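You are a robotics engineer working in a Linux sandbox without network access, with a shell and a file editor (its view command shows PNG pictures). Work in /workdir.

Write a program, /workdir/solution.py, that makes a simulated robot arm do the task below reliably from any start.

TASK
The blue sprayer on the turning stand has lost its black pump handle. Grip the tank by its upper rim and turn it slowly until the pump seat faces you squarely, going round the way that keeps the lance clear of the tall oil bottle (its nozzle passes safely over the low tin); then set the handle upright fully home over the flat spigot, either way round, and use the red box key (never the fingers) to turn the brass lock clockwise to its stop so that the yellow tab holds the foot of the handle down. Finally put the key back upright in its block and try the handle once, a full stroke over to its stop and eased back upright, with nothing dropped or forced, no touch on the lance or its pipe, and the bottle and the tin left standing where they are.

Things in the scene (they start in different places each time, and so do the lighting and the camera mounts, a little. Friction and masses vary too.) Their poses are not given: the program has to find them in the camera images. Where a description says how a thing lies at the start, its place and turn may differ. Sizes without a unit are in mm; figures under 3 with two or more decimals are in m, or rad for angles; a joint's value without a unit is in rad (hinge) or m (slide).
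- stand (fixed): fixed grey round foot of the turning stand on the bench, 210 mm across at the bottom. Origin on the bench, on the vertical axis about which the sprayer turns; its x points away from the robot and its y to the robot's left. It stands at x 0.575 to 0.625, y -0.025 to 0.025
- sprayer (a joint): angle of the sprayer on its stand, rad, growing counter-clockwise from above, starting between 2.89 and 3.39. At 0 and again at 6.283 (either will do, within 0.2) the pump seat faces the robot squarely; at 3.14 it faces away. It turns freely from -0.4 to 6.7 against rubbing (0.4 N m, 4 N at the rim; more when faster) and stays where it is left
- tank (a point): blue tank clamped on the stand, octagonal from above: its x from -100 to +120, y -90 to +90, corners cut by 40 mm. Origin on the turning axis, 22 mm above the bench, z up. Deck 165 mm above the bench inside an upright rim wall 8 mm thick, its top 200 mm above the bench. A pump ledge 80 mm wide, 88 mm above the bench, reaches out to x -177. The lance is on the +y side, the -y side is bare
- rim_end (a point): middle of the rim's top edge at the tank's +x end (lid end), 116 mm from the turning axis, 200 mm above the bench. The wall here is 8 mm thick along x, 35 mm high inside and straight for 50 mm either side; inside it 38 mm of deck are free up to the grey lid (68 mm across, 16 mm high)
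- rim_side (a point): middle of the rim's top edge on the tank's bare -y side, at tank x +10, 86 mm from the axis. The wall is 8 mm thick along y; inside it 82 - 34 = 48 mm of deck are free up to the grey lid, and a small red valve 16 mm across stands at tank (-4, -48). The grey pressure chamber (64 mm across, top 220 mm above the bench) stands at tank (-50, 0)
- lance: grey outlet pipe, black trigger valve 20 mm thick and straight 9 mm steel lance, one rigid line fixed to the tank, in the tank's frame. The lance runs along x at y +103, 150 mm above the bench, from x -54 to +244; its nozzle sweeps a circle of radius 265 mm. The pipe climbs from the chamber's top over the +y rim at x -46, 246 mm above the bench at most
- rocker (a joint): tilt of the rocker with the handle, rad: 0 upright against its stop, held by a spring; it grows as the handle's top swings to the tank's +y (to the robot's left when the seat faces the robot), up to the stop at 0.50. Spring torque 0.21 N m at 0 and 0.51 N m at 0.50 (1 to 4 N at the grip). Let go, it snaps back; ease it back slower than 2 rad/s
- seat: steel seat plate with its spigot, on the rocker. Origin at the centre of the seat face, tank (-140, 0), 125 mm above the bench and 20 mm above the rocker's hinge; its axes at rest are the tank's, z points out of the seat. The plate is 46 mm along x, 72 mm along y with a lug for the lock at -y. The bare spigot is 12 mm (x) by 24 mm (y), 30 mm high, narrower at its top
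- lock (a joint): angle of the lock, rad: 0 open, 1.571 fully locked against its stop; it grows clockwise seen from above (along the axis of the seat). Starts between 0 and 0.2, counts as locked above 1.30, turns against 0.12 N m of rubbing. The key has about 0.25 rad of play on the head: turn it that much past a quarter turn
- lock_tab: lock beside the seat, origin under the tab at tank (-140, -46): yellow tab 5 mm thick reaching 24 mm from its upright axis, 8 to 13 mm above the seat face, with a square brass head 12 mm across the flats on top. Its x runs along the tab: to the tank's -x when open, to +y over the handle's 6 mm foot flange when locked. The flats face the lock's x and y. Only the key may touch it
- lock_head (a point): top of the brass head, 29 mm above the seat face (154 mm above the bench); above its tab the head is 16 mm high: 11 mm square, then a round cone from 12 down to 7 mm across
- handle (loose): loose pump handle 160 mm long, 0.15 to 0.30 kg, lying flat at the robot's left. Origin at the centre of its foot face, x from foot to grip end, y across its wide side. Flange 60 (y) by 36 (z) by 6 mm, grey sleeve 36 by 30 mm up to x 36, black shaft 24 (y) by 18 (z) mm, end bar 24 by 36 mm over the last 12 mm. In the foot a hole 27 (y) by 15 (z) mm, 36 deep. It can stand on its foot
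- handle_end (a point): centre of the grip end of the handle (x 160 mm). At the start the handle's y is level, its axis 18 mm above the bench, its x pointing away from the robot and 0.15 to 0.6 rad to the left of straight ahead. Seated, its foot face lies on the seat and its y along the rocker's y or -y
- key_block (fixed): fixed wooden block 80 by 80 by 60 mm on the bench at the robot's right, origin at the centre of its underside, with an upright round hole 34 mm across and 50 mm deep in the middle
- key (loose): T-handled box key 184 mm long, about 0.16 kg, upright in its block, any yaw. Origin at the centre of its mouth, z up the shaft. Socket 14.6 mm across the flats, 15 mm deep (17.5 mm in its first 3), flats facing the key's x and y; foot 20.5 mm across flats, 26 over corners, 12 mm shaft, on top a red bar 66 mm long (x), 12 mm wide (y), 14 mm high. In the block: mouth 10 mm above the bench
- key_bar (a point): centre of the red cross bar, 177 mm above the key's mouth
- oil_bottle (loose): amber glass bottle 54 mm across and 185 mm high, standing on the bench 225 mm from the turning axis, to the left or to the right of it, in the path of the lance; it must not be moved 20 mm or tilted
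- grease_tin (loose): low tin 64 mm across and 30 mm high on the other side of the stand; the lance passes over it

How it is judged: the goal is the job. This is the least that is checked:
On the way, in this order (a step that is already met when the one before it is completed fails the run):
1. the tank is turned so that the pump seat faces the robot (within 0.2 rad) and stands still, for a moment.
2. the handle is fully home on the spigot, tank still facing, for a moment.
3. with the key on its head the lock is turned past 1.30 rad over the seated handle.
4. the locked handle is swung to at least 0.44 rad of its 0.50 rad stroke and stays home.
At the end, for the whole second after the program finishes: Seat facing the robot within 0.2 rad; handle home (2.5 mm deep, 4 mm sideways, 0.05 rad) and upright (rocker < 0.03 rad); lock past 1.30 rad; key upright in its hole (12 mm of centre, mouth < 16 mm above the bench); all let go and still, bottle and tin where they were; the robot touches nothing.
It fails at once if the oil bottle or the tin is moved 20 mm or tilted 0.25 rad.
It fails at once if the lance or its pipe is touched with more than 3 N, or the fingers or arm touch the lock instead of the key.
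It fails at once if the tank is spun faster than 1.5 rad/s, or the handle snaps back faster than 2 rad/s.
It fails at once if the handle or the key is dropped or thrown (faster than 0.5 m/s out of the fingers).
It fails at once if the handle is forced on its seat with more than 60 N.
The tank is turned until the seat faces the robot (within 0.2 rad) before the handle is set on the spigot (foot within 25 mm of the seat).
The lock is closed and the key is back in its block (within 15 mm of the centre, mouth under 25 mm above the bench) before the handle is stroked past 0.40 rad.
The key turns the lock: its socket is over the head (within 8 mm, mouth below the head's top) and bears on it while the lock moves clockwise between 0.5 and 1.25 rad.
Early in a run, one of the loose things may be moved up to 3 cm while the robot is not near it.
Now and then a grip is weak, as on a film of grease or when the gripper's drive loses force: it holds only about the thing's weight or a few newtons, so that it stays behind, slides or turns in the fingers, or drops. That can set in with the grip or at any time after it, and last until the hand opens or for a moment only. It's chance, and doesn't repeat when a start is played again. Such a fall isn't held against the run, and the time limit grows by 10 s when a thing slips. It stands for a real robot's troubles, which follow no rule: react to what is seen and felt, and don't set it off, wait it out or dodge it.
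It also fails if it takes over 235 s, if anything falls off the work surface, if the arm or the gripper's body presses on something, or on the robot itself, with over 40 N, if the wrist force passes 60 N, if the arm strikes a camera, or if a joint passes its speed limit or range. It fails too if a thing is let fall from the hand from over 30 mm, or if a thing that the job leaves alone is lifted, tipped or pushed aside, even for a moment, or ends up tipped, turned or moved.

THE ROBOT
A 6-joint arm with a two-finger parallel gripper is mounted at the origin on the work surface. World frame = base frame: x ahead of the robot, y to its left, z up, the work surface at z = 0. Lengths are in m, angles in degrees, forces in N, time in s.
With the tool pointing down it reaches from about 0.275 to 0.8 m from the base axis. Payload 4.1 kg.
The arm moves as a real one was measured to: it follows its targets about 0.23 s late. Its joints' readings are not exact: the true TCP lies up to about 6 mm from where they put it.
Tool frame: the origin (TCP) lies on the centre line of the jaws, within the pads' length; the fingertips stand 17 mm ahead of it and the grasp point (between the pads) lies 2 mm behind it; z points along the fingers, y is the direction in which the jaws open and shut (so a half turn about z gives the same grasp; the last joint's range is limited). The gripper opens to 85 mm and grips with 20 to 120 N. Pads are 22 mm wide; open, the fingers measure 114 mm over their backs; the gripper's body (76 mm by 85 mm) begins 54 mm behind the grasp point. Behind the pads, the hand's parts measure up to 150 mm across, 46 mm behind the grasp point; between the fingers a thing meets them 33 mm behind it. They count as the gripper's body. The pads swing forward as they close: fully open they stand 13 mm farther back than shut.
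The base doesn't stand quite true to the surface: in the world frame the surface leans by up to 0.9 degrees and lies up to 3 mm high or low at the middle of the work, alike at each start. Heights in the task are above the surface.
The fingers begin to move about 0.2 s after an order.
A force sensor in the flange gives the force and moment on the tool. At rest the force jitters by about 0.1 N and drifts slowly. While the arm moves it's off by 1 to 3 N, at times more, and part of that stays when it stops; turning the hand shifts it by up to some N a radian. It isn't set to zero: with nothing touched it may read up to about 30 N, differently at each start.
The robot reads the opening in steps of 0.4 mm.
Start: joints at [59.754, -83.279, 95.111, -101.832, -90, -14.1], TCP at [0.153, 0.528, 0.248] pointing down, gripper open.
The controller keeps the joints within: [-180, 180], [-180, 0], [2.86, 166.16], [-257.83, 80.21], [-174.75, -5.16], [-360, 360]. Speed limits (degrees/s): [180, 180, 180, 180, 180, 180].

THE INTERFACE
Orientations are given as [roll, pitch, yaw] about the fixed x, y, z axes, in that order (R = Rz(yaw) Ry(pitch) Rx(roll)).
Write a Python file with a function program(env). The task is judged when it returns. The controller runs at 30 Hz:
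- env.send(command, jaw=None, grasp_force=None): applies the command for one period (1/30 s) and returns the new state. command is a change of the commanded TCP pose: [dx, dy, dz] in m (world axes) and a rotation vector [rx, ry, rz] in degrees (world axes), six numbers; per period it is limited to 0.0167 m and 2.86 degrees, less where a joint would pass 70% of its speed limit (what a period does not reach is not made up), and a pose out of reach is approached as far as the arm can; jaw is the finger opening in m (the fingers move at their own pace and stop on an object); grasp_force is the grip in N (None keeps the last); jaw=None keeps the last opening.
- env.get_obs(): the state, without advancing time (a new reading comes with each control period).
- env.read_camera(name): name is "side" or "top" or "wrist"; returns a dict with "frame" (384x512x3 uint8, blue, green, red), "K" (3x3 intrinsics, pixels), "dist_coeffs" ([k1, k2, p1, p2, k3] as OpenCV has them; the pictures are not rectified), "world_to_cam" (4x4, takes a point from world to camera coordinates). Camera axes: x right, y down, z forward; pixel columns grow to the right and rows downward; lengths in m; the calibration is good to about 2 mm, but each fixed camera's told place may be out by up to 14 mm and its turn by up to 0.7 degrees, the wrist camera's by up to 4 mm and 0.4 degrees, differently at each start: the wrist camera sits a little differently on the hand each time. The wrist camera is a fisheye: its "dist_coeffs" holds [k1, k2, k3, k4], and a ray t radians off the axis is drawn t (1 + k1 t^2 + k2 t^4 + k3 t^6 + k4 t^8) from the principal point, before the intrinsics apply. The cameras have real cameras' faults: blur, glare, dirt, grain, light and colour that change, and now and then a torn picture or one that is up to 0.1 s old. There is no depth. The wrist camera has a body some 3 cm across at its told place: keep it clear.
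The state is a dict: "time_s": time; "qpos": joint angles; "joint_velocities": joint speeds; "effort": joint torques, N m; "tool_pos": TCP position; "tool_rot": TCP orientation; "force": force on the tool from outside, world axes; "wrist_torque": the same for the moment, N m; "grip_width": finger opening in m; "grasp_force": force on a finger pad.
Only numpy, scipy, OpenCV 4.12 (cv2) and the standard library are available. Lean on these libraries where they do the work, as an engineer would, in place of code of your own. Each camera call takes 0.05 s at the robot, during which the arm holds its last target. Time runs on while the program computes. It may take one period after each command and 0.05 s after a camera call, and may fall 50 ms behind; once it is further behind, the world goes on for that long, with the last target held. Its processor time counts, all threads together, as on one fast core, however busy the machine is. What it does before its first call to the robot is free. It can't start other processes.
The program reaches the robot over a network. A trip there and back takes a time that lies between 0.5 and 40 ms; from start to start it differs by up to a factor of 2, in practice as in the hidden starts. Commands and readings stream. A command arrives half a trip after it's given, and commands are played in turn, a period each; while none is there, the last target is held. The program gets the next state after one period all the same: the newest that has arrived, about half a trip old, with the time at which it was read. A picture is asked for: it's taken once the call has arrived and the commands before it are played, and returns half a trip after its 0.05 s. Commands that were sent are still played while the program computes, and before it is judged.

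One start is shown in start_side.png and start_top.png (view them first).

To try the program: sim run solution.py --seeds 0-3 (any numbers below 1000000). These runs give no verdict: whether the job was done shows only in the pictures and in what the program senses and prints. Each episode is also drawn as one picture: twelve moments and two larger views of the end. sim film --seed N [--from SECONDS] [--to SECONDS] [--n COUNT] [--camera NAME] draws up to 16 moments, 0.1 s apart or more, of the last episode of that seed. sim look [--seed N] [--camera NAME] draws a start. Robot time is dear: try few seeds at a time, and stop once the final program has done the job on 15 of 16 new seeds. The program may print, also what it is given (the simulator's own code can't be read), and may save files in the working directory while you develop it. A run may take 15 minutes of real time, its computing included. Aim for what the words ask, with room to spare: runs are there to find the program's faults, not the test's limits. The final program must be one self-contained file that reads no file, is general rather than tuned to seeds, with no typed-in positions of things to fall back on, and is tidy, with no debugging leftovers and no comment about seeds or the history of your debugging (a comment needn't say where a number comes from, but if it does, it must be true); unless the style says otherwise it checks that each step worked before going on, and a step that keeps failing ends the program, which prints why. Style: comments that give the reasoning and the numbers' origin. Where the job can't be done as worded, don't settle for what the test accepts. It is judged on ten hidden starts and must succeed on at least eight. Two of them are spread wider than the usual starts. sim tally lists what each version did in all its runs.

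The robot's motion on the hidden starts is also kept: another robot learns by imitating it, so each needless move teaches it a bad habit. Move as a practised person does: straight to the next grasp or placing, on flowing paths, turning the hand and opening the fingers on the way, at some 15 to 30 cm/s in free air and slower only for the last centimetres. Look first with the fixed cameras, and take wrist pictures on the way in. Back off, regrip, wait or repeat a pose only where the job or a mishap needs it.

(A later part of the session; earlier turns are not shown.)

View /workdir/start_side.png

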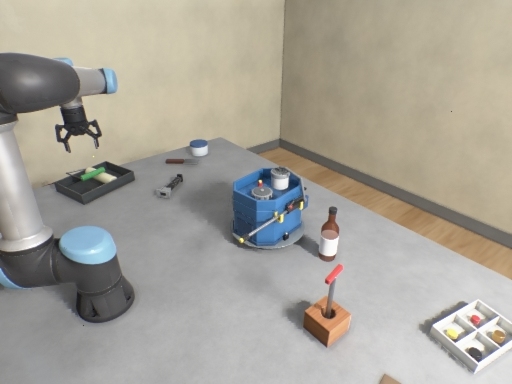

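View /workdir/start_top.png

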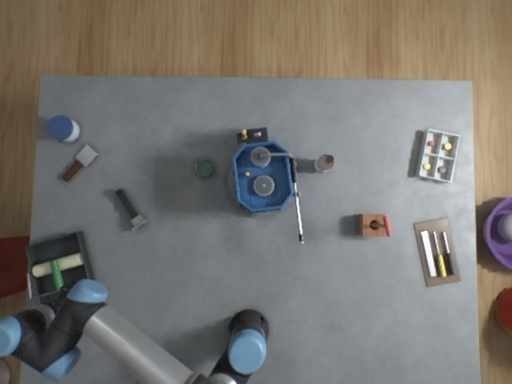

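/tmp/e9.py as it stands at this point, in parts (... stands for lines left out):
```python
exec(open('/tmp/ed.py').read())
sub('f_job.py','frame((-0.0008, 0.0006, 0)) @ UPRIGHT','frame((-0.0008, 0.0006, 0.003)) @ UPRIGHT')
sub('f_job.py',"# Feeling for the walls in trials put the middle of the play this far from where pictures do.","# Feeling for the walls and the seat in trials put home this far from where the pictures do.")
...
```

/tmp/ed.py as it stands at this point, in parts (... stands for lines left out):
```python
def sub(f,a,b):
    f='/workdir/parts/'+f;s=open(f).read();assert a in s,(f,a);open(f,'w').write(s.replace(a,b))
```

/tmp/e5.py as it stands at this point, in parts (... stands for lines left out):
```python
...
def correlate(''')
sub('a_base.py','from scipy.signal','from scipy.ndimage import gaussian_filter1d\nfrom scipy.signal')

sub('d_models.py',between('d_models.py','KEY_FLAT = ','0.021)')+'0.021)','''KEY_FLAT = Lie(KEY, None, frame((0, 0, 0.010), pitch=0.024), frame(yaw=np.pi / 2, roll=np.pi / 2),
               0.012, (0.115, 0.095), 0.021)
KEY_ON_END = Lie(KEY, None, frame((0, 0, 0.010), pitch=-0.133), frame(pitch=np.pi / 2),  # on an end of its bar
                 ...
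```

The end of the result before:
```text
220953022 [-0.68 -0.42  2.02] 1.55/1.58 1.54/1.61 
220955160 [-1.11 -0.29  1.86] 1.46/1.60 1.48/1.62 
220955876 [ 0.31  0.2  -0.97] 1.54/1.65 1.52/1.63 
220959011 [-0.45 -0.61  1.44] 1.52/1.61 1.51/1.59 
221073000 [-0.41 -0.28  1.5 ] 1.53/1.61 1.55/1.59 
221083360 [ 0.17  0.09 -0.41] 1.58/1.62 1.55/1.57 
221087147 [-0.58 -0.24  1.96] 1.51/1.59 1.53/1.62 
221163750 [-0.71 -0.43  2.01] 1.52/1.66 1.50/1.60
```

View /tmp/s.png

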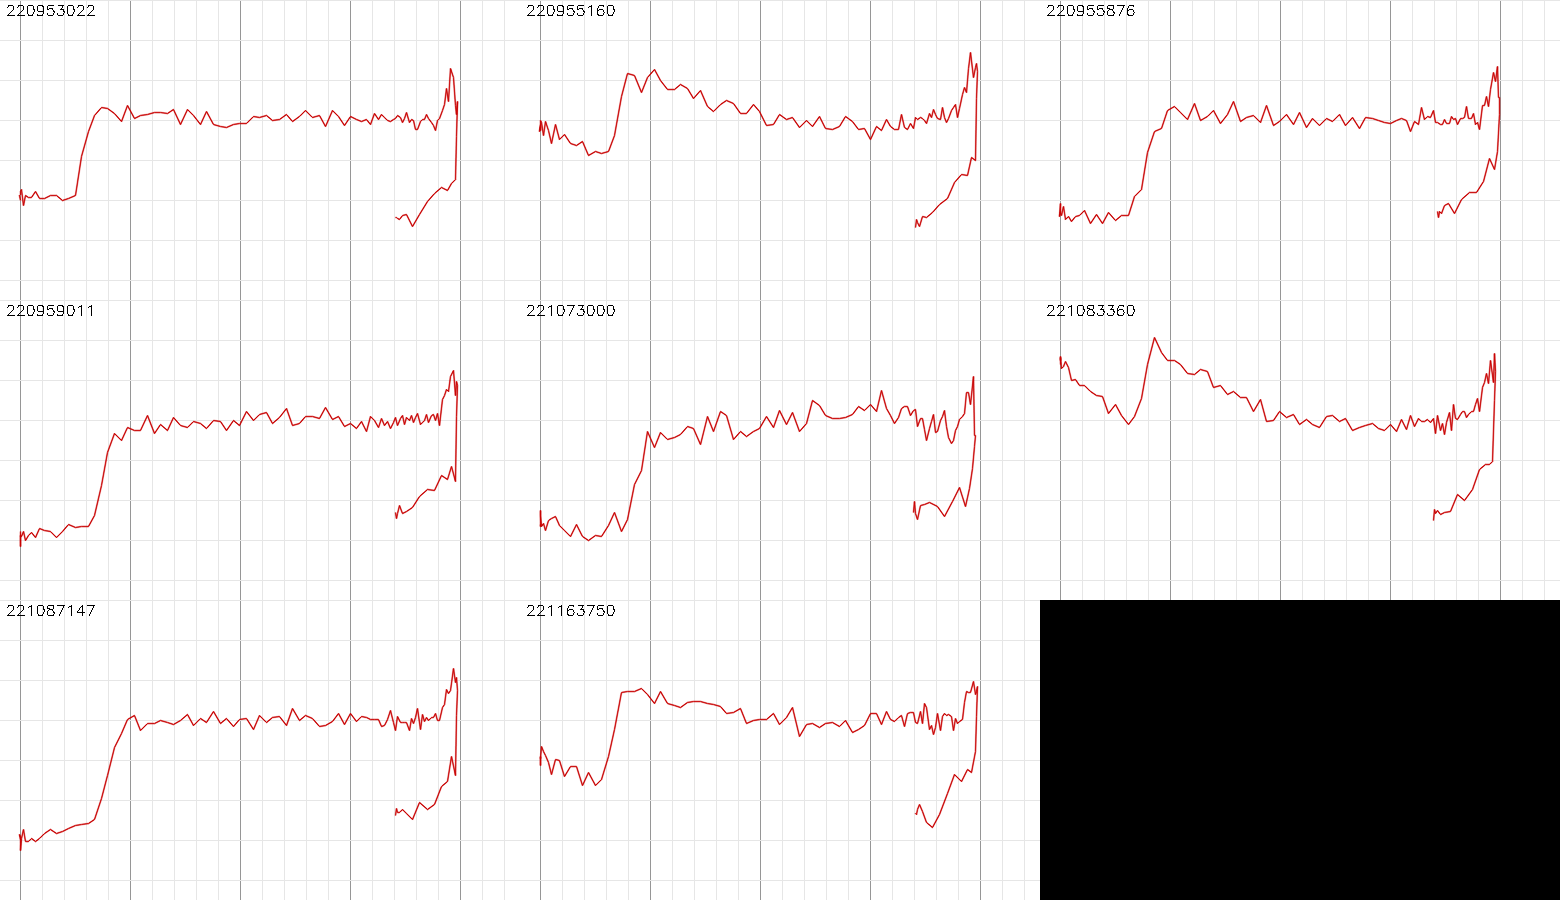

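```bash
cd /workdir && cat > /tmp/e10.py <<'E'
exec(open('/tmp/ed.py').read())
def between(f,a,b):
    s=open('/workdir/parts/'+f).read(); i=s.index(a); return s[i:s.index(b,i)]
sub('d_models.py','KEY = Shape(','LOCK = Shape([box(-24, 0, -6.5, 6.5, 8, 13), box(-6, 6, -6, 6, 13, 24, "hs")], 0.001)\nKEY = Shape(')
sub('f_job.py','"""Direction of the yellow tab, clockwise from open."""','"""Direction of the tab, clockwise from open: roughly by its yellow, then by its edges."""')
sub('f_job.py','''        return float(weight @ angles[0] / (weight.sum() + 1e-9))
''','''        rough = weight @ angles[0] / (weight.sum() + 1e-9)
        lock = self.seat @ frame((0, LOCK_Y, 0), -rough)
        seen = fit(view, LOCK, lock, [0.002, 0.002, 0.0005, 1e-3, 1e-3, 0.2], [0.003, 0.003, 0, 0, 0, 0.2],
                   [(HANDLE, self.seat @ UPRIGHT)])
        return rough - heading(inv(lock) @ seen.pose) * (seen.found > 0.7)
''')
sub('f_job.py','if angle < 1.42:  # at its stop it reads 1.57 give or take 0.08','if angle < 1.47:  # at its stop it has read 1.56 to 1.67')
sub('f_job.py','or tab < 1.35','or tab < 1.4')
sub('a_base.py','import contextlib','''"""Turn the sprayer, fit its pump handle, lock it with the key, put the key back and try the handle.

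The top camera gives a rough plan of the bench. Each thing is then measured on the way in, by
fitting a model of its edges to a wrist picture. The wrist camera sees the fingers and the thing in
one picture, so the arm's own error of up to 6 mm drops out. The last millimetres go by feel.

Every step checks its result. After a mishap it recovers from what it sees and feels and tries
again; a step that keeps failing ends the program, which prints why.

Lengths are in m, except in the solids' models, which are in mm like the task. Angles are in rad.
"""
import contextlib''')
E
python3 /tmp/e10.py; sh build.sh; awk 'length>120{print FILENAME": "FNR": "length}' solution.py; python3 -m pyflakes solution.py 2>&1 | head; sed -n '/^# -* the job/,$p' solution.py | head -c 29500
```

```bash
cd /workdir && sed -n '/^# -* the job/,$p' solution.py | tail -c +29501
```

```text
solution.py: 1036: 122
solution.py: 1086: 124
# ---------------------------------------------------------------- the job
CRUISE = 0.295  # TCP height at which the fingertips clear the pipe (246 mm) by 3 cm
HIGH = 0.37  # and at which they clear the seated handle and a key standing on the lock (323 mm)
LEVEL = 0.008  # rad: spread of the bench's lean (up to 0.9 degrees), as a prior for fits
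# Offsets tried when a part stands on top of its mate: rings finer than its 3 mm of play.
PROBES = np.vstack([circle(0.0025, n=4)[[2, 0, 1, 3]], circle(0.0048, n=8)])


def attempts(what, step, recover, tries=4):
    """Run a step; after a mishap recover and run it again. The last mishap ends the job."""
    for attempt in range(tries):
        try:
            if attempt:
                recover()
            return step()
        except Failure as why:
            if attempt == tries - 1:
                raise Failure(f"{what} keeps failing: {why}") from None
            print(f"{what}: {why}; trying again")


def clearance(pose, opening, obstacles):
    """Least distance from the hand, camera and forearm to upright cylinders (x, y, radius, top)."""
    w = opening / 2
    balls = [(x, s * y, z, r) for s in (1, -1) for x, y, z, r in (  # centres and radii, tool frame
        (0.005, w + 0.004, 0.011, 0.006), (-0.005, w + 0.004, 0.011, 0.006), (0, w + 0.005, -0.010, 0.011),
        (0, w + 0.018, -0.030, 0.015), (0, 0.052, -0.055, 0.018))]
    balls += [(0, 0, z, 0.043) for z in np.arange(-0.085, -0.27, -0.03)] + [(0.068, 0.022, -0.125, 0.022)]
    balls, T, q = np.array(balls), tool(pose), joints(pose)[0]
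    left = np.array([-np.sin(q[0]), np.cos(q[0]), 0])
    wrist = T[:3, 3] - 0.2564 * T[:3, 2] - 0.1 * np.cross(T[:3, 2], left)
    elbow = apply(frame((0, 0, 0.163), q[0], q[1]), (0.425, 0, 0))
    arm = np.vstack([wrist, wrist - 0.07 * left, np.linspace(wrist - 0.134 * left, elbow, 7)])
    centres, radii = np.vstack([apply(T, balls[:, :3]), arm]), np.r_[balls[:, 3], [0.045] * len(arm)]
    obstacles = np.array(obstacles)
    beside = norm(centres[:, None, :2] - obstacles[:, :2], axis=2) - obstacles[:, 2]
    above = centres[:, 2:] - obstacles[:, 3]
    return (np.hypot(np.maximum(beside, 0), np.maximum(above, 0)) - radii[:, None]).min()


def reach_margin(pose):
    """How far the arm is from full stretch (also 8 cm higher up) and from folding on to itself."""
    return min(0.8 - joints(shifted(pose, dz=0.08))[1], joints(pose)[1] - 0.15)


def centred(held, point):
    """A thing's pose in the tool frame after the jaws have closed on it: they turn it square to
    their faces and centre the gripped point between them."""
    axis = held[:3, np.abs(held[1, :3]).argmax()]
    turn = Rotation.align_vectors([[0, np.sign(axis[1]), 0]], [axis])[0].as_rotvec()
    at = apply(held, point)
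    return twist([0, -at[1], 0, *turn], at) @ held


def red_bar(plan, where):
    """The key's bar. Its lack of green tells its red from the block's orange."""
    return plan.blob(-plan.green, rectangle(-0.033, 0.033, -0.006, 0.006), np.arange(0, np.pi, 0.13), 0.008, where)


def fit_lying(view, lie, middle, yaw, bench):
    """Fit a thing lying on the bench, from the point 80 mm along it. The pose is its lying frame.
    The height is not searched: a top face as bright as the bench would let it sink."""
    start = frame((*middle, bench), yaw) @ frame((-0.08, 0, 0)) @ lie.rest @ lie.body
    axes = np.kron(np.eye(2), np.abs(lie.body[:3, :3].T))  # from the lying frame's axes to its own
    seen = fit(view, lie.shape, start, axes @ [0.01, 0.01, 0.0015, LEVEL, LEVEL, 0.05],
               axes @ [0.014, 0.009, 0, 0, 0, 0.07], pivot=apply(inv(lie.body), (0.06, 0, 0)))
    return seen._replace(pose=seen.pose @ inv(lie.body))


# A way to take a lying thing: the room it leaves, the hand's pose and tilt, how far along the
# thing it grips and from what opening, and the place (of its lying frame) that it can then reach.
Grasp = namedtuple("Grasp", "room pose tilt along opening place")


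class Job:
    """What is known of the scene, and the steps of the task."""

    def __init__(self, env):
        self.env, self.arm = env, Arm(env)
        self.overview = None  # the latest picture from the top camera
        self.top_error = None  # what that camera is off by, learnt at the tank
        self.tank = self.seat = self.block = None  # poses
        self.angle = self.goal = None  # the sprayer's angle, and the one to turn it to
        self.tin = self.bottle = None  # (x, y)
        self.ruled_out = []  # places where the handle was wrongly thought to be
        self.lie = self.lying = None  # how and where the thing to be taken next lies on the bench
        self.fell = False  # whether it got there by falling
        self.handle_seen = False  # from close by
        self.held = self.grip_point = None  # pose of the thing in the tool frame; where it is gripped
        self.fell_at, self.looks = None, 0  # where it left the hand, and how often it was looked for
        self.stood_at = None  # where the hand was when the part first stood on its mate
        self.key_at, self.bar_yaw = "block", None  # or "lock", "bench", "hand"
        self.seated = self.locked = self.lock_tried = False
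        self.straightenings = 0

    def say(self, text):
        print(f"{self.arm.obs['time_s']:5.1f} s  {text}")

    def run(self):
        self.arm.calibrate_camera()
        attempts("finding the sprayer", self.survey, lambda: self.arm.wait(0.2))
        self.arm.jaw = 0.032  # the inner finger then keeps 11 mm from the lid
        self.arm.glide((self.at_rim(self.angle, 0.07), FAST))
        attempts("turning the tank", self.turn_tank, self.leave_rim, 5)
        attempts("finding the handle", self.find_handle, self.look_from_above)
        attempts("fitting the handle", self.fit_handle, self.recover_handle, 7)
        attempts("locking the handle", self.lock_handle, self.recover_key, 8)
        attempts("trying the handle", self.try_handle, self.leave_handle)
        self.leave_handle()
        attempts("the last check", self.check_end, lambda: self.arm.wait(0.2), 2)

    # ------------------------------------------------------------ finding things from above
    def look_from_above(self):
        self.overview = View(self.env.read_camera("top"))
        if self.top_error is not None:
            self.overview.T = self.overview.T @ frame((*self.top_error, 0))
        return self.overview

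    def survey(self):
        """Tank, key block, tin and bottle. The thresholds are under half of the least score seen."""
        view = self.look_from_above()
        plan = Plan(view, (0.30, 0.90), (-0.36, 0.36), RIM_HEIGHT, 0.006)
        *axis, self.angle, blue = plan.blob(plan.blue, octagon() / 1e3, np.pi + np.arange(-0.48, 0.49, 0.08))
        self.tank = frame((*axis, 0), self.angle)
        plan = Plan(view, (0.15, 0.85), (-0.68, -0.05), 0.055, 0.005)
        *block, _, orange = plan.blob(-plan.blue, rectangle(-0.04, 0.04, -0.04, 0.04),
                                      where=plan.distance(axis) > 0.19)
        if blue < 0.08 or orange < 0.08:
            raise Failure("the tank and the key block are not both in sight")
        self.block = frame((*block, 0))
        plan = Plan.around(view, block, 0.06, 0.187, 0.002)
        self.bar_yaw = red_bar(plan, plan.distance(block) < 0.02)[2]

        # The green tin is the surer sight; the bottle must then show on the other side.
        low, high = (Plan.around(view, axis, 0.34, z, 0.005) for z in (0.03, 0.11))
        ring = (np.abs(low.distance(axis) - 0.225) < 0.06) & (np.abs(low.y - axis[1]) > 0.14)
        *tin, _, green = low.blob(low.green, circle(0.03), where=ring)
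        across = (high.y - axis[1]) * (tin[1] - axis[1]) < 0
        *bottle, _, red = high.blob(high.red, circle(0.027), where=ring & across & (high.distance(block) > 0.085))
        if green < 0.035 or red < 0.015:
            raise Failure("cannot tell the bottle from the tin")
        self.tin, self.bottle = np.array(tin), np.array(bottle)
        # The nozzle starts on the robot's side of the tank and must pass round the tin's side.
        self.goal = 2 * np.pi if tin[1] < axis[1] else 0.0

    def find_handle(self):
        """Done after the turn, since a loose thing may have been nudged by then. A tin or bottle
        that the arm now hides keeps its place."""
        view = self.overview
        low, high = Plan.around(view, self.tin, 0.1, 0.03, 0.003), Plan.around(view, self.bottle, 0.1, 0.11, 0.003)
        *tin, _, green = low.blob(low.green, circle(0.03), where=low.distance(self.tin) < 0.04)
        *bottle, _, red = high.blob(high.red, circle(0.027), where=high.distance(self.bottle) < 0.04)
        if green > 0.06:
            self.tin = np.array(tin)
        if red > 0.04:
            self.bottle = np.array(bottle)
        # Left of the tank and within reach; nearer the base the arm's own elbow is in the picture.
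        plan = Plan(view, (0.12, 0.87), (0.0, 0.75), 0.027, 0.0035)
        where = (np.abs(plan.distance((0, 0)) - 0.57) < 0.21) & (plan.y > self.tank[1, 3] + 0.15) & (plan.x > 0.24)
        for spot in self.ruled_out:
            where &= plan.distance(spot) > 0.07
        x, y, yaw, score = plan.contour(HANDLE_FLAT.outline, np.arange(-0.3, 1.15, 0.08), where)
        if score < 0.02:
            raise Failure("no handle in sight")
        self.lie, self.lying = HANDLE_FLAT, frame((x, y, 0.018), yaw) @ frame((-0.08, 0, 0))

    def obstacles(self):
        """The scene as upright cylinders: tank, ledge, pipe and lance, then the rest."""
        on_tank = [(0.03, 0, 0.105, 0.2), (-0.01, 0, 0.105, 0.2), (-0.14, 0.005, 0.05, 0.155),
                   (-0.14, -0.05, 0.028, 0.155), (-0.14, 0, 0.025, 0.285 * self.seated)]
        on_tank += [(-0.046, y, 0.02, 0.246) for y in (0, 0.05, 0.1)]
        on_tank += [(x, 0.103, 0.02, 0.165) for x in np.arange(-0.05, 0.26, 0.03)]
        return [*((*apply(self.tank, (x, y, 0))[:2], r, top) for x, y, r, top in on_tank),
                (*self.bottle, 0.027, 0.185), (*self.tin, 0.032, 0.03), (*self.block[:2, 3], 0.055, 0.06),
                (*self.block[:2, 3], 0.035, 0.195 * (self.key_at == "block")), (0, 0, 0.08, 0.23)]

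    # ------------------------------------------------------------ 1. turning the tank
    def at_rim(self, angle, height=0.0):
        """Hand over the rim's lid end, jaws across the wall, with the tank at this angle."""
        at = apply(frame(self.tank[:3, 3], angle), (RIM_RADIUS, 0, RIM_HEIGHT + height))
        return np.array([*at, angle - np.pi / 2, 0, 0])

    def measure_tank(self, spread):
        """Fit the rim in a wrist picture, the tank's angle being known to within `spread`."""
        view, axis, first = self.arm.look(), self.tank[:2, 3], self.top_error is None
        plan = Plan.around(view, axis, 0.2, RIM_HEIGHT, 0.004)
        x, y, angle, _ = plan.blob(plan.blue, octagon() / 1e3, self.angle + np.arange(-spread, spread, 0.05), 0.009,
                                   plan.distance(axis) < (0.055 if first else 0.01), hollow=True)
        if first:
            # A fit can take the near wall's inner edge for its outer one, by setting the tank
            # farther off and lower. Of several starts the true one has the most evidence.
            starts = [frame((x, y, 0), angle) @ frame((dx, 0, dz)) for dx in (-0.004, 0.004) for dz in (0, 0.005)]
            sigma = [0.005, 0.005, 0.004, LEVEL, LEVEL, 0.05]
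        else:  # the axis stays where it is
            starts, sigma = [frame(self.tank[:3, 3], angle)], [0.003, 0.003, 0.001, LEVEL, LEVEL, 0.05]
        seen = max((fit(view, TANK, start, sigma, [0.004, 0.004, 0, 0, 0, 0.06], pivot=(0, 0, RIM_HEIGHT))
                    for start in starts), key=lambda f: f.evidence)
        if seen.found < 0.5:
            raise Failure("the rim is not where it was expected")
        self.angle += wrap(heading(seen.pose) - self.angle)
        self.tank = frame(apply(seen.pose, (0, 0, RIM_HEIGHT)) - (0, 0, RIM_HEIGHT), self.angle)
        self.seat = self.tank @ SEAT_ON_TANK
        if first:
            self.top_error = axis - self.tank[:2, 3]
            for place in (self.tin, self.bottle, self.block[:2, 3]):
                place -= self.top_error

    def turn_tank(self):
        arm = self.arm
        self.measure_tank(0.2 if self.top_error is None else 0.6)
        # The pads take the top 21 mm of the 35 mm wall.
        arm.glide((self.at_rim(self.angle, 0.03), FAST / 2), (self.at_rim(self.angle, -0.004), NEAR), guard=15)
        arm.grip(40, 0.008, fixed=True)
        wall, start = arm.width, self.angle
        offset = arm.pose[:3] - self.at_rim(start)[:3]
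        # 0.7 rad/s is half the limit. The hand gives way across the rim and up and down, for the
        # axis is known only to a few mm and leans; along the rim it drives.
        ramp = np.hanning(27) / np.hanning(27).sum()
        periods = max(1, round(abs(self.goal - start) / 0.7 / DT))
        for share in np.cumsum(np.convolve(np.ones(periods) / periods, ramp)):
            self.angle = start + share * (self.goal - start)
            along, give = np.array([-np.sin(self.angle), np.cos(self.angle), 0]), arm.give(1.3)
            offset += give - along * (along @ give)
            arm.step(shifted(self.at_rim(self.angle), *offset))
            if arm.width > wall + 0.003 or norm(arm.force) > 38:  # a lagging wall prises the jaws open
                raise Failure("the rim slipped in the fingers")
        # Both pictures are taken while the fingers open.
        arm.jaw = 0.032
        arm.step(arm.pose)
        self.look_from_above()
        self.measure_tank(0.3)
        arm.release(0.032)
        if abs(self.angle - self.goal) > 0.08:
            raise Failure("the tank stayed behind")
        self.say(f"the seat faces the robot, {wrap(self.angle):+.2f} rad off")

    def leave_rim(self):
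        self.arm.release(0.032)
        self.arm.glide((np.r_[self.arm.pose[:2], RIM_HEIGHT + 0.07, self.arm.pose[3:]], FAST / 2))

    # ------------------------------------------------------------ taking things from the bench
    def plan_grasp(self, lying, places, tilts, alongs):
        """The first of these grasps with 2 cm of room, or else the roomiest.

        The hand leans towards the thing's top end by `tilt`, and so after a quarter turn away from
        it by the rest. Too much tilt is out of reach at the bench, too little folds the arm up.
        """
        obstacles, best = self.obstacles(), None
        for place, tilt, along, gap in itertools.product(places, tilts, alongs, (0.022, 0.012)):
            grasp = tool([along, 0, self.lie.lift, np.pi, -np.radians(tilt), 0])
            pose, end = self.arm.pose_of(lying @ grasp), self.arm.pose_of(place @ grasp)
            opening = self.lie.width + gap
            room = min(clearance(pose, opening, obstacles), reach_margin(pose), reach_margin(end))
            if self.lie.shape is KEY:  # the seat always has room for the hand; the block may not
                room = min(room, clearance(end, opening, obstacles))
            if best is None or room > best.room + 0.002:
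                best = Grasp(room, pose, tilt, along, opening, place)
            if room > 0.02:
                break
        return best

    def free_spot(self, grasp, places):
        """The nearest spot with room for the proper grasp, to which this one can carry the thing
        just above the bench without it or the hand coming nearer to anything."""
        obstacles, held = np.array(self.obstacles()), inv(self.lying) @ tool(grasp.pose)

        def room(lying):
            axis = apply(lying, np.linspace((0, 0, 0), (0.18, 0, 0), 7))[:, None, :2]
            pose = self.arm.pose_of(lying @ held)
            return np.minimum(0.015, [(norm(axis - obstacles[:, :2], axis=2) - obstacles[:, 2]).min() - 0.033,
                                      clearance(pose, grasp.opening, obstacles), reach_margin(pose)])

        least = room(self.lying) - 0.002
        for far, turn in itertools.product((0.05, 0.08, 0.12, 0.17, 0.23), (0, 0.7, -0.7, 1.5, -1.5)):
            for way in circle(far, n=8)[[4, 3, 5, 2, 6, 1, 7, 0]]:  # towards the robot first
                path = [twist(u * np.r_[way, 0, 0, 0, turn], grasp.pose[:3]) @ self.lying for u in (1, 0.67, 0.33)]
                x, y, _ = apply(path[0], (0.08, 0, 0))
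                if (x > 0.3 and abs(y) < 0.42  # the bench's ends are not known to be clear
                        and all(np.all(room(lying) > least) for lying in path)
                        and self.plan_grasp(path[0], places, (45, 30), self.lie.alongs[:1]).room > 0.02):
                    return path[0]
        raise Failure("there is no free spot to move it to")

    def see_lying(self, view, starts):
        """Fit each (lie, middle, yaw) and keep the one with the most evidence."""
        found = []
        for lie, middle, yaw in starts:
            with contextlib.suppress(Failure):  # hidden by the hand
                found.append((fit_lying(view, lie, middle, yaw, self.tank[2, 3]), lie))
        seen, lie = max(found, key=lambda f: f[0].evidence, default=(None, None))
        if seen is None or seen.found < 0.55:
            raise Failure("it is not to be seen on the bench")
        self.lie, self.lying = lie, seen.pose

    def see_close(self):
        """From just above the grasp. The handle may have been nudged 3 cm since it was last seen."""
        view, middle, yaw = self.arm.look(), apply(self.lying, (0.08, 0, 0))[:2], heading(self.lying)
        starts = [(self.lie, middle, yaw)]
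        if self.lie.shape is HANDLE:
            plan = Plan.around(view, middle, 0.17, 0.027, 0.00275)
            for lie in HANDLE_LIES[:1 + self.fell]:
                x, y, turn, _ = plan.contour(lie.outline, yaw + np.arange(-0.2, 0.21, 0.05), plan.distance(middle) < 0.05)
                starts.append((lie, (x, y), turn))
        self.see_lying(view, starts)

    def look_round(self):
        """A picture from above the place of a fall, or from the next side if that showed nothing.
        Whatever else is known to stand there is blanked out."""
        arm, self.fell = self.arm, True
        self.looks += 1
        spot = self.fell_at + (0, (0, 0.15, -0.15)[self.looks % 3])
        spot *= np.clip(norm(spot), 0.36, 0.7) / norm(spot)
        arm.travel(arm.pose_of(tool([*spot, HIGH, np.pi, 0, 0])), HIGH)
        view = arm.look()
        blanked = copy.copy(view)
        scene = Shape([Solid(circle(r + 0.006, x, y, 10) * 1e3, -5, 1e3 * top + 5, "")
                       for x, y, r, top in self.obstacles()])
        blanked.screens = [*view.screens, (scene, np.eye(4))]
        plan = Plan.around(blanked, self.fell_at, 0.4, 0.022, 0.0035)
        return view, plan, (plan.distance(self.fell_at) < 0.33) & (np.abs(plan.distance((0, 0)) - 0.52) < 0.32)

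    def take_lying(self, places, height):
        """Pick the thing up from the bench, coming in at `height`. Returns the place it is bound for.
        From a tight spot it is first drawn out by whatever grasp fits in there."""
        arm = self.arm
        grasp = self.plan_grasp(self.lying, places(), (45, 38, 30, 22), self.lie.alongs)
        tight = grasp.room < 0.003
        if tight:
            grasp = self.plan_grasp(self.lying, [self.lying], (0, 20, -20, 40, -40), (0.07, 0.1, 0.048, 0.135))
        if grasp.room < -0.006:  # the model of the hand errs on the large side by about this much
            raise Failure("there is no room to take it")
        arm.jaw = grasp.opening
        arm.travel(shifted(grasp.pose, dz=0.07), height, self.fell or grasp.room < 0.03)
        self.see_close()
        self.handle_seen = True
        grasp = self.plan_grasp(self.lying, [self.lying] if tight else places(), [grasp.tilt],
                                [grasp.along] if tight else self.lie.alongs)
        if grasp.room < (-0.008 if tight else -0.002):
            raise Failure("it lies otherwise than it seemed to")
        place = self.free_spot(grasp, places()) if tight else grasp.place
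        arm.jaw, pose = grasp.opening, grasp.pose
        arm.glide((shifted(pose, dz=0.03), FAST / 2), (shifted(pose, dz=0.008), NEAR), (pose, NEAR / 2), guard=12)
        if self.lie is KEY_FLAT:  # the thin shaft needs the very tips, so feel for the bench
            arm.tare()
            arm.lower(arm.pose[2], [0, 0.012], [0.01, 0.01])
            arm.glide((shifted(arm.pose, dz=0.0025), NEAR), blend=0.2)
        arm.grip(100, self.lie.width, fixed=self.lie is KEY_FLAT)
        self.take(self.lying @ self.lie.body, apply(inv(self.lie.body), (grasp.along, 0, 0)))
        if not tight:
            return place @ self.lie.body
        down = self.hand_for(place @ self.lie.body)
        arm.glide((shifted(arm.pose, dz=0.015), NEAR), (shifted(down, dz=0.015), FAST / 2), (shifted(down, dz=0.003), NEAR))
        arm.release(grasp.opening)
        self.lying = place
        return self.take_lying(places, 0.1)

    def take(self, pose, grip_point):
        """Note that the fingers now hold the thing that was at this pose."""
        self.arm.holding, self.grip_point = self.arm.width, grip_point
        self.held = centred(inv(tool(self.arm.pose)) @ pose, grip_point)
        self.fell_at = None

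    def note_fall(self):
        """Open the empty hand, and remember where it was when the thing left it."""
        if self.fell_at is None:
            self.fell_at, self.looks = self.arm.obs["tool_pos"][:2].copy(), -1
        self.arm.release(0.046)

    def hand_for(self, place):
        """Hand pose that puts the thing in the fingers at this place."""
        return self.arm.pose_of(place @ inv(self.held))

    # ------------------------------------------------------------ putting one part on another
    def measure_seat(self, view, shape, height_error, others=()):
        seen = fit(view, shape, self.seat, [0.01, 0.01, height_error, LEVEL, LEVEL, 0.03],
                   [0.012, 0.012, 1.5 * height_error, 0, 0, 0], others)
        if seen.found < 0.55:
            raise Failure("the seat is not where it was expected")
        self.seat = frame(seen.pose[:3, 3], heading(seen.pose))

    def mate(self, place, height, depths, speeds, home, dodge):
        """Lower the held part from `height` above its place. Whenever it stands on something,
        dodge(times it has stood at this depth before) moves it aside, or returns True if it is on
        after all. It is on when it stands within home[0] of its place, or within home[1] and dodging
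        has got it no deeper."""
        arm = self.arm
        start = shifted(self.hand_for(place), dz=height)
        arm.glide((shifted(start, dz=0.006), FAST / 3), (start, NEAR / 2), blend=0.45)
        arm.tare()
        lowest, stood = np.inf, 0
        while True:
            touched = arm.lower(start[2], depths, speeds)
            left = height + arm.pose[2] - start[2]
            lowest, stood = (left, 0) if left < lowest - 0.002 else (lowest, stood + 1)
            if not touched or left < home[stood > 0]:
                return
            if stood == len(PROBES):
                raise Failure("it would not go on")
            if dodge(stood):
                return

    def feel_about(self, stood):
        """The spigot narrows in steps of 2 mm, which do not guide a foot that lands on one. So lift
        it a hair and try beside; a wall felt on the way says that the middle is the other way."""
        arm = self.arm
        if not stood:
            self.stood_at = arm.pose[:2].copy()
        arm.glide((shifted(arm.pose, dz=0.0015), NEAR), blend=0.2)
        arm.settle()
        wall = arm.slide(self.stood_at + PROBES[stood])
        if wall is not None:
            arm.slide(arm.pose[:2] + 0.0037 * wall)  # a step's width and half the play

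    def follow_cone(self, stood):
        """The head's cone, or the corner the socket stands on, pushes the key towards the middle.
        That is under a newton, but on a lever of 0.43 m it shows well in the sensor's moment. The
        key's mouth yields 1 mm per N; a further millimetre brings it within the socket's play."""
        arm = self.arm
        arm.wait(0.1)
        push = np.array([-arm.moment[1], arm.moment[0]]) / 0.43
        way = np.clip(push + np.clip(push / 0.15, -1, 1), -3, 3) / 1e3
        turn = 0.045 * stood * (-1) ** stood  # ever wider to and fro, in case the flats are askew
        arm.glide((arm.pose + (*way, 0.001, turn, 0, 0), NEAR / 3), blend=0.2)

    # ------------------------------------------------------------ 2. the handle
    def fit_handle(self):
        arm = self.arm
        if self.seated:
            return
        if not arm.holding:
            # One that fell on its edge is gripped across its narrow side, and goes on from the right.
            self.take_lying(lambda: [self.seat @ UPRIGHT @ inv(self.lie.body)], HIGH if self.fell else CRUISE)
            hover = self.over_seat()
            if self.fell:
                arm.glide((np.r_[arm.pose[:2], HIGH, arm.pose[3:]], FAST),
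                          (np.r_[hover[:2] - (0.03, 0), HIGH - 0.02, hover[3:]], FAST), (hover, FAST / 2))
            else:  # up and a little back, away from the bottle; upright by the time it is beside the seat
                up = shifted(arm.pose, *-0.04 * self.lying[:2, 0], 0.12)
                arm.glide((up, FAST), (shifted(hover, -0.025, 0.08), FAST), (hover, FAST / 2))
        view = arm.look()
        self.measure_seat(view, SEAT, 0.004, [(HANDLE, self.measure_held_handle(view))])
        # Feeling for the walls and the seat in trials put home this far from where the pictures do.
        home = self.seat @ frame((-0.0008, 0.0006, 0.003)) @ UPRIGHT
        # Slow where it can strike: on the spigot's steps (30 to 22 mm up) and on the seat.
        self.mate(home, 0.035, [0, 0.015, 0.019, 0.026, 0.030, 0.040],
                  [0.012, 0.012, 0.03, 0.03, 0.009, 0.009], (0.006, 0.012),
                  lambda stood: self.foot_is_down() or self.feel_about(stood))
        if not self.foot_is_down():
            raise Failure("it has slid in the fingers and is not home")
        arm.release(self.lie.width + 0.022)
        self.seated = True
        self.say("the handle is home")

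    def foot_is_down(self):
        """In a weak grip the hand's height says little of the handle's, so look. Below the spigot's
        lowest step (22 mm) nothing is left to hold it up."""
        return self.measure_held_handle(self.arm.look())[2, 3] - self.seat[2, 3] < 0.014

    def over_seat(self):
        """The foot 6 cm over the spigot, which then shows in the picture beneath it, and which the
        foot clears even if the handle has slid most of the way through the fingers."""
        return shifted(self.hand_for(self.seat @ UPRIGHT), dz=0.09)

    def measure_held_handle(self, view):
        """Fit the handle in the fingers, where it can slide and turn between the pads."""
        across = np.eye(3)[np.abs(self.held[1, :3]).argmax()]
        along = np.array([1.0, 0, 0])
        deep = 1 - across - along
        slips = [view.hand @ self.held @ twist([*(slide * along), *(turn * across)], self.grip_point)
                 for slide in np.linspace(-0.069, 0.036, 36) for turn in np.linspace(-0.45, 0.45, 31)]
        fits = [fit(view, HANDLE, start, [*(0.003 - 0.002 * across), *(0.01 + 0.02 * across)],
                    [*(0.007 * along + 0.006 * deep), *(0.07 * across)], pivot=self.grip_point)
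                for start in (view.hand @ self.held, likeliest(view, HANDLE, slips))]
        seen = fits[int(fits[1].evidence > 1.05 * fits[0].evidence)]  # no slip, unless clearly so
        if seen.found < 0.5:
            raise Failure("it is not to be seen in the fingers")
        self.held = inv(view.hand) @ seen.pose
        self.grip_point = along * apply(inv(self.held), (0, 0, 0))
        return seen.pose

    def recover_handle(self):
        arm = self.arm
        if arm.holding:  # lift it off the spigot, and look and try again
            hover = self.over_seat()
            return arm.glide((np.r_[arm.pose[:2], hover[2], arm.pose[3:]], NEAR), (hover, NEAR))
        first = self.fell_at is None
        if not self.handle_seen and not first:  # twice not seen close up: that was something else
            self.ruled_out.append(apply(self.lying, (0.08, 0, 0)))
            self.fell_at = None
            return self.find_handle()
        self.note_fall()
        if first and (arm.pose[2] < 0.13 or self.held is None):  # it hardly left the bench, if at all
            self.fell = self.fell or (self.held is not None and arm.obs["tool_pos"][2] > 0.075)
            return
        if first and norm(self.fell_at - self.seat[:2, 3]) < 0.04 and self.regrip_on_seat():
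            return
        _, plan, where = self.look_round()
        # Either end of the outline found may be the foot, and it is the fit that tells.
        peaks = [(lie, *plan.contour(lie.outline, np.arange(0, 2 * np.pi, 0.12), where)) for lie in HANDLE_LIES]
        self.see_lying(plan.view, [(lie, (x, y), yaw + flip) for lie, x, y, yaw, score in peaks
                                   for flip in (0, np.pi) if score > 0.02])

    def regrip_on_seat(self):
        """If the handle has dropped on to the spigot it is home, or else is taken again there."""
        arm = self.arm
        grasp = inv(self.held)
        arm.glide((shifted(arm.pose, *-0.05 * tool(arm.pose)[:3, 2]), FAST / 2))
        view,
```

```text
 home = arm.look(), self.seat @ UPRIGHT
        perches = [home @ twist([up, 0, 0, 0, a, b]) for up in (0, 0.022, 0.026)
                   for a in np.linspace(-0.21, 0.21, 15) for b in np.linspace(-0.21, 0.21, 15)]
        seen = fit(view, HANDLE, likeliest(view, HANDLE, perches), [0.003, 0.002, 0.002, 0.05, 0.03, 0.03],
                   [0.004, 0.003, 0.003, 0, 0.02, 0.02])
        if seen.found < 0.75:
            return False
        self.seated = seen.pose[2, 3] - self.seat[2, 3] < 0.008
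        if not self.seated:
            arm.glide((arm.pose_of(seen.pose @ grasp), NEAR), guard=12)
            arm.grip(100, self.lie.width)
            self.take(seen.pose, self.grip_point)
            self.recover_handle()
        return True

    # ------------------------------------------------------------ 3. the lock
    def lock_handle(self):
        arm = self.arm
        if self.key_at == "bench":
            self.seek_key()
        if self.key_at == "bench":
            self.rescue_key()
        if not self.locked:
            if not arm.holding:
                self.pick_key()
            self.turn_lock()
        if self.key_at != "block":
            if not arm.holding:
                self.pick_key()
            self.return_key()
        self.check_lock_and_key()

    def key_stand(self, where):
        """Where the key's mouth is when it stands in its "block" or on the "lock"."""
        return apply(self.block, (0, 0, 0.01)) if where == "block" else apply(self.seat, (0, LOCK_Y, 0.014))

    def see_standing_key(self, view, where):
        """The key's pose if it stands there. The bar shows the yaw and any lean. The wide hole allows
        a lean of 0.3 rad, with the mouth 6 mm off the middle; otherwise the mouth is in the middle."""
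        mouth = self.key_stand(where)
        plan = Plan.around(view, mouth, 0.11, mouth[2] + 0.171, 0.002)
        *bar, turn, red = red_bar(plan, plan.distance(mouth) < 0.06)
        aside = (bar - mouth[:2]) * (norm(bar - mouth[:2]) > 0.007)
        mouth[:2] -= 0.12 * aside * (where == "block")
        key = twist([*mouth, *np.array([-aside[1], aside[0], 0]) / 0.165]) @ frame(yaw=turn)
        with contextlib.suppress(Failure):  # hidden by the hand
            seen = fit(view, KEY, key, [0.0005, 0.0005, 0.001, 0.02, 0.02, 0.1], [0, 0, 0, 0.05, 0.05, 0.12],
                       [(BLOCK, self.block)])
            if red > 0.1 and seen.found > 0.5:  # a true bar scores 0.17 to 0.38
                return seen.pose
        return None

    def pick_key(self):
        """Take the standing key by its bar."""
        arm = self.arm
        # Either way round will do: that nearer to the hand's yaws at the seat and at the lock.
        middle = arm.pose[3] + wrap(np.pi + 0.35 - arm.pose[3])
        yaw = middle + wrap(self.bar_yaw - middle, np.pi)
        mouth = self.key_stand(self.key_at)
        hover = np.array([*mouth + (0, 0, 0.24), yaw, 0, 0])
        arm.jaw = 0.05
        if arm.pose[4] > 0.3 and norm(arm.pose[:2] - self.seat[:2, 3]) < 0.08:
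            # Coming from the handle: off it along the fingers, and round it on the robot's side.
            back = shifted(arm.pose, *-0.075 * tool(arm.pose)[:3, 2])
            aside = back + 0.3 * (hover - back)
            aside[[0, 2]] = back[0], CRUISE
            arm.glide((back, FAST), (aside, FAST), (hover, FAST))
        else:
            arm.travel(hover, HIGH)

        view = arm.look()
        if self.key_at == "block":
            self.measure_block(view)
        key = self.see_standing_key(view, self.key_at)
        if key is None:
            if self.fell_at is not None:
                self.key_at = "bench"
            raise Failure("the key does not stand there")
        if abs(wrap(heading(key) - yaw)) > np.pi / 2:
            key = key @ frame(yaw=np.pi)
        if self.key_at == "block":
            # The bench was felt to be equally high (within 0.5 mm) under the block and the stand.
            # Reckoning the seat's height from the key's then cancels the camera's error.
            self.seat[2, 3] = key[2, 3] - 0.010 + SEAT_ON_TANK[2, 3]
        # The bar in the middle of the pads, whose tips then hold the shaft too.
        leaning = key[2, 2] < np.cos(0.04)
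        grip = apply(key, KEY_BAR - (0, 0, 0.005))
        T = (key if leaning else frame(yaw=heading(key))) @ frame(roll=np.pi)
        T[:3, 3] = grip
        pose = arm.pose_of(T)
        arm.jaw = 0.036
        arm.glide((shifted(pose, *-0.035 * T[:3, 2]), FAST / 2), (pose, NEAR), guard=12)
        arm.grip(80, 0.012)
        self.take(key, KEY_BAR)
        self.bar_yaw, self.key_at = heading(key), "hand"
        if leaning:
            arm.glide((self.hand_for(frame(mouth + (0, 0, 0.002), heading(key))), NEAR))

    def measure_block(self, view):
        centre = self.block[:2, 3]
        plan = Plan.around(view, centre, 0.11, 0.06, 0.003)
        x, y, turn, _ = plan.blob(-plan.blue, rectangle(-0.04, 0.04, -0.04, 0.04), np.arange(-0.75, 0.8, 0.15),
                                  where=plan.distance(centre) < 0.04)
        seen = fit(view, BLOCK, frame((x, y, 0), turn), [0.01, 0.01, 0.005, LEVEL, LEVEL, 0.1],
                   [0.01, 0.01, 0, 0, 0, 0.1], pivot=(0, 0, 0.06))
        if seen.found < 0.5:
            raise Failure("the key block is not where it was expected")
        self.block = frame(apply(seen.pose, (0, 0, 0.06)) - (0, 0, 0.06), heading(seen.pose))

    def key_slide(self, view):
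        """How far the key may have slid out of the fingers. Seen end-on, that can be a centimetre
        wrong, so it only widens the stretch over which the key is lowered by feel."""
        key = view.hand @ self.held
        seen = fit(view, KEY, key, [1e-4, 7e-4, 0.01, 1e-4, 1e-4, 0.01], [0, 0, 0.02, 0, 0, 0])
        slide = -(inv(key) @ seen.pose)[2, 3]
        return min(slide, 0.02) if slide > 0.004 else 0.0

    def lock_angle(self, view):
        """Direction of the tab, clockwise from open: roughly by its yellow, then by its edges."""
        angles, radii = np.meshgrid(np.arange(-0.6, 2.2, 0.05), np.arange(0.012, 0.023, 0.002))
        ring = np.dstack([-radii * np.cos(angles), LOCK_Y + radii * np.sin(angles), np.full_like(radii, 0.013)])
        b, g, r = cv2.split(np.log(view.sample(view.project(apply(self.seat, ring))) + 8))
        yellow = ((g + r) / 2 - b).mean(0)
        weight = np.maximum(yellow - (yellow.max() + yellow.min()) / 2, 0)
        rough = weight @ angles[0] / (weight.sum() + 1e-9)
        lock = self.seat @ frame((0, LOCK_Y, 0), -rough)
        seen = fit(view, LOCK, lock, [0.002, 0.002, 0.0005, 1e-3, 1e-3, 0.2], [0.003, 0.003, 0, 0, 0, 0.2],
                   [(HANDLE, self.seat @ UPRIGHT)])
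        return rough - heading(inv(lock) @ seen.pose) * (seen.found > 0.7)

    def key_on_lock(self, angle):
        """The key fully on the head of the lock at this angle. The hand starts with the camera on
        the side away from the handle, and ends with it towards the robot."""
        return self.seat @ frame((0, LOCK_Y, 0.014), -np.pi / 2 - angle)

    def turn_lock(self):
        arm = self.arm
        # The mouth 2 cm over the head and off to the robot's side, so that the key does not hide it.
        hover = shifted(self.hand_for(self.key_on_lock(0.1)), -0.05, -0.01, 0.035)
        if norm(arm.pose[:2] - hover[:2]) < 0.1:
            arm.glide((np.r_[arm.pose[:2], hover[2], arm.pose[3:]], NEAR), (hover, FAST / 2))
        else:  # straight up out of the hole, then on up over the bottle's top
            out = shifted(arm.pose, dz=0.09)
            high = out + (hover - out) * [0.1, 0.1, 0, 0.3, 0.3, 0.3] + (0, 0, 0.105, 0, 0, 0)
            arm.glide((shifted(arm.pose, dz=0.02), NEAR), (out, FAST), (high, FAST), (hover, FAST))
        view = arm.look()
        slide = self.key_slide(view)
        in_front = [(KEY, view.hand @ self.held), (HANDLE, self.seat @ UPRIGHT)]
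        self.measure_seat(view, SEATED if self.lock_tried else UNLOCKED, 0.0002, in_front[:2 - self.lock_tried])
        # An untouched lock is at 0 to 0.2 rad, so 0.1 is always within the key's play.
        angle = self.lock_angle(view) if self.lock_tried else 0.1
        # The lead-in meets the head's cone 15 mm above home and the flats meet 7.5 mm above; the key
        # may sit 3 mm low in the fingers unnoticed.
        self.mate(self.key_on_lock(angle), 0.02 + slide, [0, 0.015, 0.028 + slide], [0.014, 0.012, 0.009],
                  (-0.01 if self.lock_tried else 0.004, 0.0062 + slide), self.follow_cone)
        arm.glide((shifted(arm.pose, dz=0.0012), NEAR), blend=0.2)
        self.lock_tried = True

        # Under the lock's rubbing the play measures 0.43 rad rather than 0.25. At the stop the moment
        # rises by only 0.06 N m, and 0.25 rad later the socket would ride over the head's corners.
        # The sensor drifts by up to 0.4 N m a radian, so the rise is judged against the trend, and
        # only once it is due.
        due = heading(inv(self.key_on_lock(np.pi / 2)) @ tool(arm.pose) @ self.held) + 0.43
        turned, rate, felt = 0.0, 0.0, []
        while turned < due + 0.13:
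            rate = min(rate + 2.5 * DT, np.interp(due - turned, [0.2, 0.45], [0.3, 0.9]))
            self.turn_key(rate * DT)
            turned += rate * DT
            felt.append((turned, arm.moment[2]))
            if arm.width > arm.holding + 0.002:
                raise Failure("the key turns in the fingers")
            if turned > due + 0.04 and len(felt) > 12:
                trend = np.polyfit(*np.transpose(felt[-36:-7]), 1)
                if np.mean([moment - np.polyval(trend, at) for at, moment in felt[-3:]]) > 0.03:
                    break
        for share in np.hanning(14) / np.hanning(14).sum():
            self.turn_key(-0.3 * share)  # back into the play, so that the key lifts off freely
        # After a long turn the trend holds the rubbing (0.12 N m), which must now have dropped away.
        if angle < 0.7 and np.polyval(trend, turned - 0.25) - arm.moment[2] < 0.04:
            raise Failure("the key did not bear on the lock")
        self.locked = True
        self.say("the lock is at its stop")

    def turn_key(self, angle):
        """Clockwise about the upright through the key's mouth. Turning shifts the force reading by
        up to 12 N, so the hand gives way only beyond that."""
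        arm = self.arm
        mouth = (tool(arm.pose) @ self.held)[:3, 3]
        at = apply(twist([*arm.give(2, 12)[:2], 0, 0, 0, -angle], mouth), arm.pose[:3])
        arm.step(np.r_[at, arm.pose[3] - angle, arm.pose[4:]])

    def return_key(self):
        arm = self.arm
        self.bar_yaw = heading(tool(arm.pose) @ self.held)
        place = frame(apply(self.block, (0, 0, 0.01)), self.bar_yaw)
        hover = shifted(self.hand_for(place), dz=0.075)  # the mouth 25 mm over the block
        if norm(arm.pose[:2] - hover[:2]) < 0.05:
            arm.glide((np.r_[arm.pose[:2], hover[2], arm.pose[3:]], NEAR), (hover, NEAR))
        else:  # straight off the head, and over the bottle's top until nearly there
            off = np.r_[arm.pose[:2], self.seat[2, 3] + 0.245, arm.pose[3:]]
            high = off + 0.85 * (hover - off)
            high[2] = hover[2] + 0.12
            arm.glide((arm.pose + 0.25 * (off - arm.pose), NEAR), (off, FAST), (high, FAST), (hover, FAST))
        self.put_in_block(place, self.key_slide(arm.look()))

    def put_in_block(self, place, slide=0.0):
        """Slow at the lip of the hole (50 mm above its floor) and for the last 9 mm."""
        self.mate(place, 0.056 + slide, [0, 0.008 + slide, 0.014 + slide, 0.038, 0.047, 0.064 + slide],
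                  [0.022, 0.022, 0.06, 0.06, 0.012, 0.012], (0.03, 0.03), self.feel_about)
        self.arm.release(0.04)
        self.key_at = "block"
        self.say("the key is in its block")

    def check_lock_and_key(self):
        """From over the handle, on the way to the stroke: the tab is across and the key stands."""
        arm, hover = self.arm, self.on_handle(0, 0.20)
        arm.jaw = 0.046
        if norm(arm.pose[:2] - hover[:2]) > 0.15 and arm.pose[2] < 0.22:
            arm.glide((shifted(arm.pose, dz=0.07), FAST), (shifted(hover, dy=-0.08), FAST), (hover, FAST))
        else:
            arm.travel(hover, HIGH)
        view = arm.look()
        self.measure_seat(view, SEATED, 0.0007)
        angle = self.lock_angle(view)
        self.say(f"the tab stands at {angle:.2f} rad")
        if angle < 1.47:  # at its stop it has read 1.56 to 1.67
            self.locked = False
            raise Failure("the lock is not closed")
        plan = Plan.around(self.look_from_above(), self.block[:2, 3], 0.06, 0.187, 0.002)
        if red_bar(plan, plan.distance(self.block[:2, 3]) < 0.018)[3] < 0.03 and self.straightenings < 2:
            print("the key leans in its hole; standing it up again")
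            self.straightenings += 1
            self.pick_key()
            self.return_key()
            self.check_lock_and_key()

    def recover_key(self):
        arm = self.arm
        at_lock = norm(arm.pose[:2] - apply(self.seat, (0, LOCK_Y, 0))[:2]) < 0.03
        if arm.holding and self.key_at == "hand":
            if at_lock and (arm.weak or arm.width > arm.holding + 0.002) and arm.pose[2] < self.seat[2, 3] + 0.192:
                self.bar_yaw, self.key_at = heading(tool(arm.pose) @ self.held), "lock"  # leave it standing there
                self.note_fall()
            elif not self.locked:  # a fresh grip in the block restores what is known of the key
                self.return_key()
            return
        if self.key_at == "hand":
            at_block = norm(arm.pose[:2] - self.block[:2, 3]) < 0.03
            self.bar_yaw = heading(tool(arm.pose) @ self.held)
            self.key_at = "block" if at_block else "lock" if at_lock else "bench"
            self.note_fall()
        elif self.key_at == "bench" and self.fell_at is None:
            self.note_fall()
        arm.release(0.046)

    def seek_key(self):
        """A dropped key may have landed in its block or on the lock. If not, its red bar shows on
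        the bench, and the shaft leads away from that."""
        view, plan, where = self.look_round()
        for stand in ("block", "lock"):
            key = self.see_standing_key(view, stand)
            if key is not None:
                self.key_at, self.bar_yaw = stand, heading(key)
                return
        *bar, _, red = plan.blob(-plan.green * ~plan.hidden(), circle(0.007), where=where)
        if red < 0.04:
            raise Failure("the key is not to be seen")
        # A bar on its end is no more than that blob; one that lies flat has the shaft to either side.
        *middle, yaw, _ = red_bar(plan, plan.distance(bar) < 0.035)
        ways = [(KEY_ON_END, bar, plan.spoke(bar, 0.18)),
                (KEY_FLAT, middle, yaw + np.pi / 2), (KEY_FLAT, middle, yaw - np.pi / 2)]
        self.see_lying(plan.view, [(lie, hub + 0.097 * np.array([np.cos(way), np.sin(way)]), way + np.pi)
                                   for lie, hub, way in ways])

    def rescue_key(self):
        """A fallen key is taken by its shaft like the handle, stood in its block, and left there."""
        arm = self.arm
        mouth = apply(self.block, (0, 0, 0.01))
        ahead = np.arctan2(mouth[1], mouth[0])
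        places = [frame(mouth, ahead + turn) @ UPRIGHT for turn in (0, 0.6, -0.6, 1.2, -1.2)]
        place = self.take_lying(lambda: places, HIGH)
        arm.travel(shifted(self.hand_for(place), dz=0.08), HIGH)
        view = arm.look()
        across = np.eye(3)[np.abs(self.held[1, :3]).argmax()]  # it can slide and turn between the pads
        seen = fit(view, KEY, view.hand @ self.held, [*(0.003 - 0.002 * across), *(0.01 + 0.02 * across)],
                   [*0.006 * (1 - across), *0.06 * across], pivot=self.grip_point)
        self.held = inv(view.hand) @ seen.pose
        self.put_in_block(place)
        self.bar_yaw = heading(place)
        arm.glide((shifted(arm.pose, *-0.08 * tool(arm.pose)[:3, 2]), FAST / 2))

    # ------------------------------------------------------------ 4. the trial stroke
    def on_handle(self, swing, height=0.143):
        """Hand over the handle's top 17 mm, swung with it about the hinge 20 mm under the seat."""
        return self.arm.pose_of(self.seat @ twist([0, 0, 0, -swing, 0, 0], (0, 0, -0.02))
                                @ tool([0, 0, height, np.pi, 0, 0]))

    def try_handle(self):
        arm = self.arm
        arm.glide((self.on_handle(0, 0.175), FAST / 2), (self.on_handle(0), NEAR), guard=15)
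        arm.grip(70, 0.024, fixed=True)
        width, offset = arm.width, arm.pose[:3] - self.on_handle(0)[:3]

        def swing_to(swing, press):
            """The hand leans on the handle, or the spring (0.51 N m) would tip the foot over the edge
            of its flange (30 mm out) and up against the tab. Sideways it leads."""
            offset[0] += arm.give(2)[0]
            offset[2] = max(offset[2] + np.clip(2 * GIVE * (arm.force[2] - press), -0.01, 0.01) * DT, -0.005)
            arm.step(shifted(self.on_handle(swing), *offset))

        # At the stop the moment against the swing rises by about 0.2 N m each period, five times as
        # fast as anywhere on the way. With the give of the pads that comes by 0.54 rad.
        swing, rate, loose, felt = 0.0, 0.0, False, []
        while swing < 0.55 and norm(arm.force) < 32 and not loose:
            rate = min(rate + 1.2 * DT, np.interp(swing, [0.38, 0.48], [0.45, 0.12]))
            swing += rate * DT
            swing_to(swing, 15)
            felt.append(arm.moment[0])
            loose = arm.width > width + 0.002
            if swing > 0.51 and felt[-4] - felt[-1] > 0.35:
                break
        self.say(f"stroke of {swing:.2f} rad")
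        periods = round(np.interp(swing, [0, 0.5], [10, 52]))  # back at no more than 0.5 rad/s
        for u in np.linspace(0, np.pi, periods):
            swing_to(swing * (1 + np.cos(u)) / 2, np.interp(u, [2.2, 3.0], [15, 3]))
        arm.release(0.046)
        if loose or swing < 0.5:
            raise Failure("the stroke was cut short")

    def leave_handle(self):
        self.arm.release(0.046)
        self.arm.glide((self.on_handle(0, 0.20), FAST))

    def check_end(self):
        """The stroke pushes the tank round and the flange against the tab; neither may have moved."""
        view = self.arm.look()
        self.measure_seat(view, SEATED, 0.0007)
        off, tab = heading(self.seat), self.lock_angle(view)
        if abs(off) > 0.17 or tab < 1.4:
            raise Failure(f"the seat is {off:+.2f} rad off and the tab at {tab:.2f} rad")
        self.say(f"done: the seat is {off:+.2f} rad off, the tab at {tab:.2f} rad")


def program(env):
    try:
        Job(env).run()
    except Failure as why:
        print("Stopped:", why)
```

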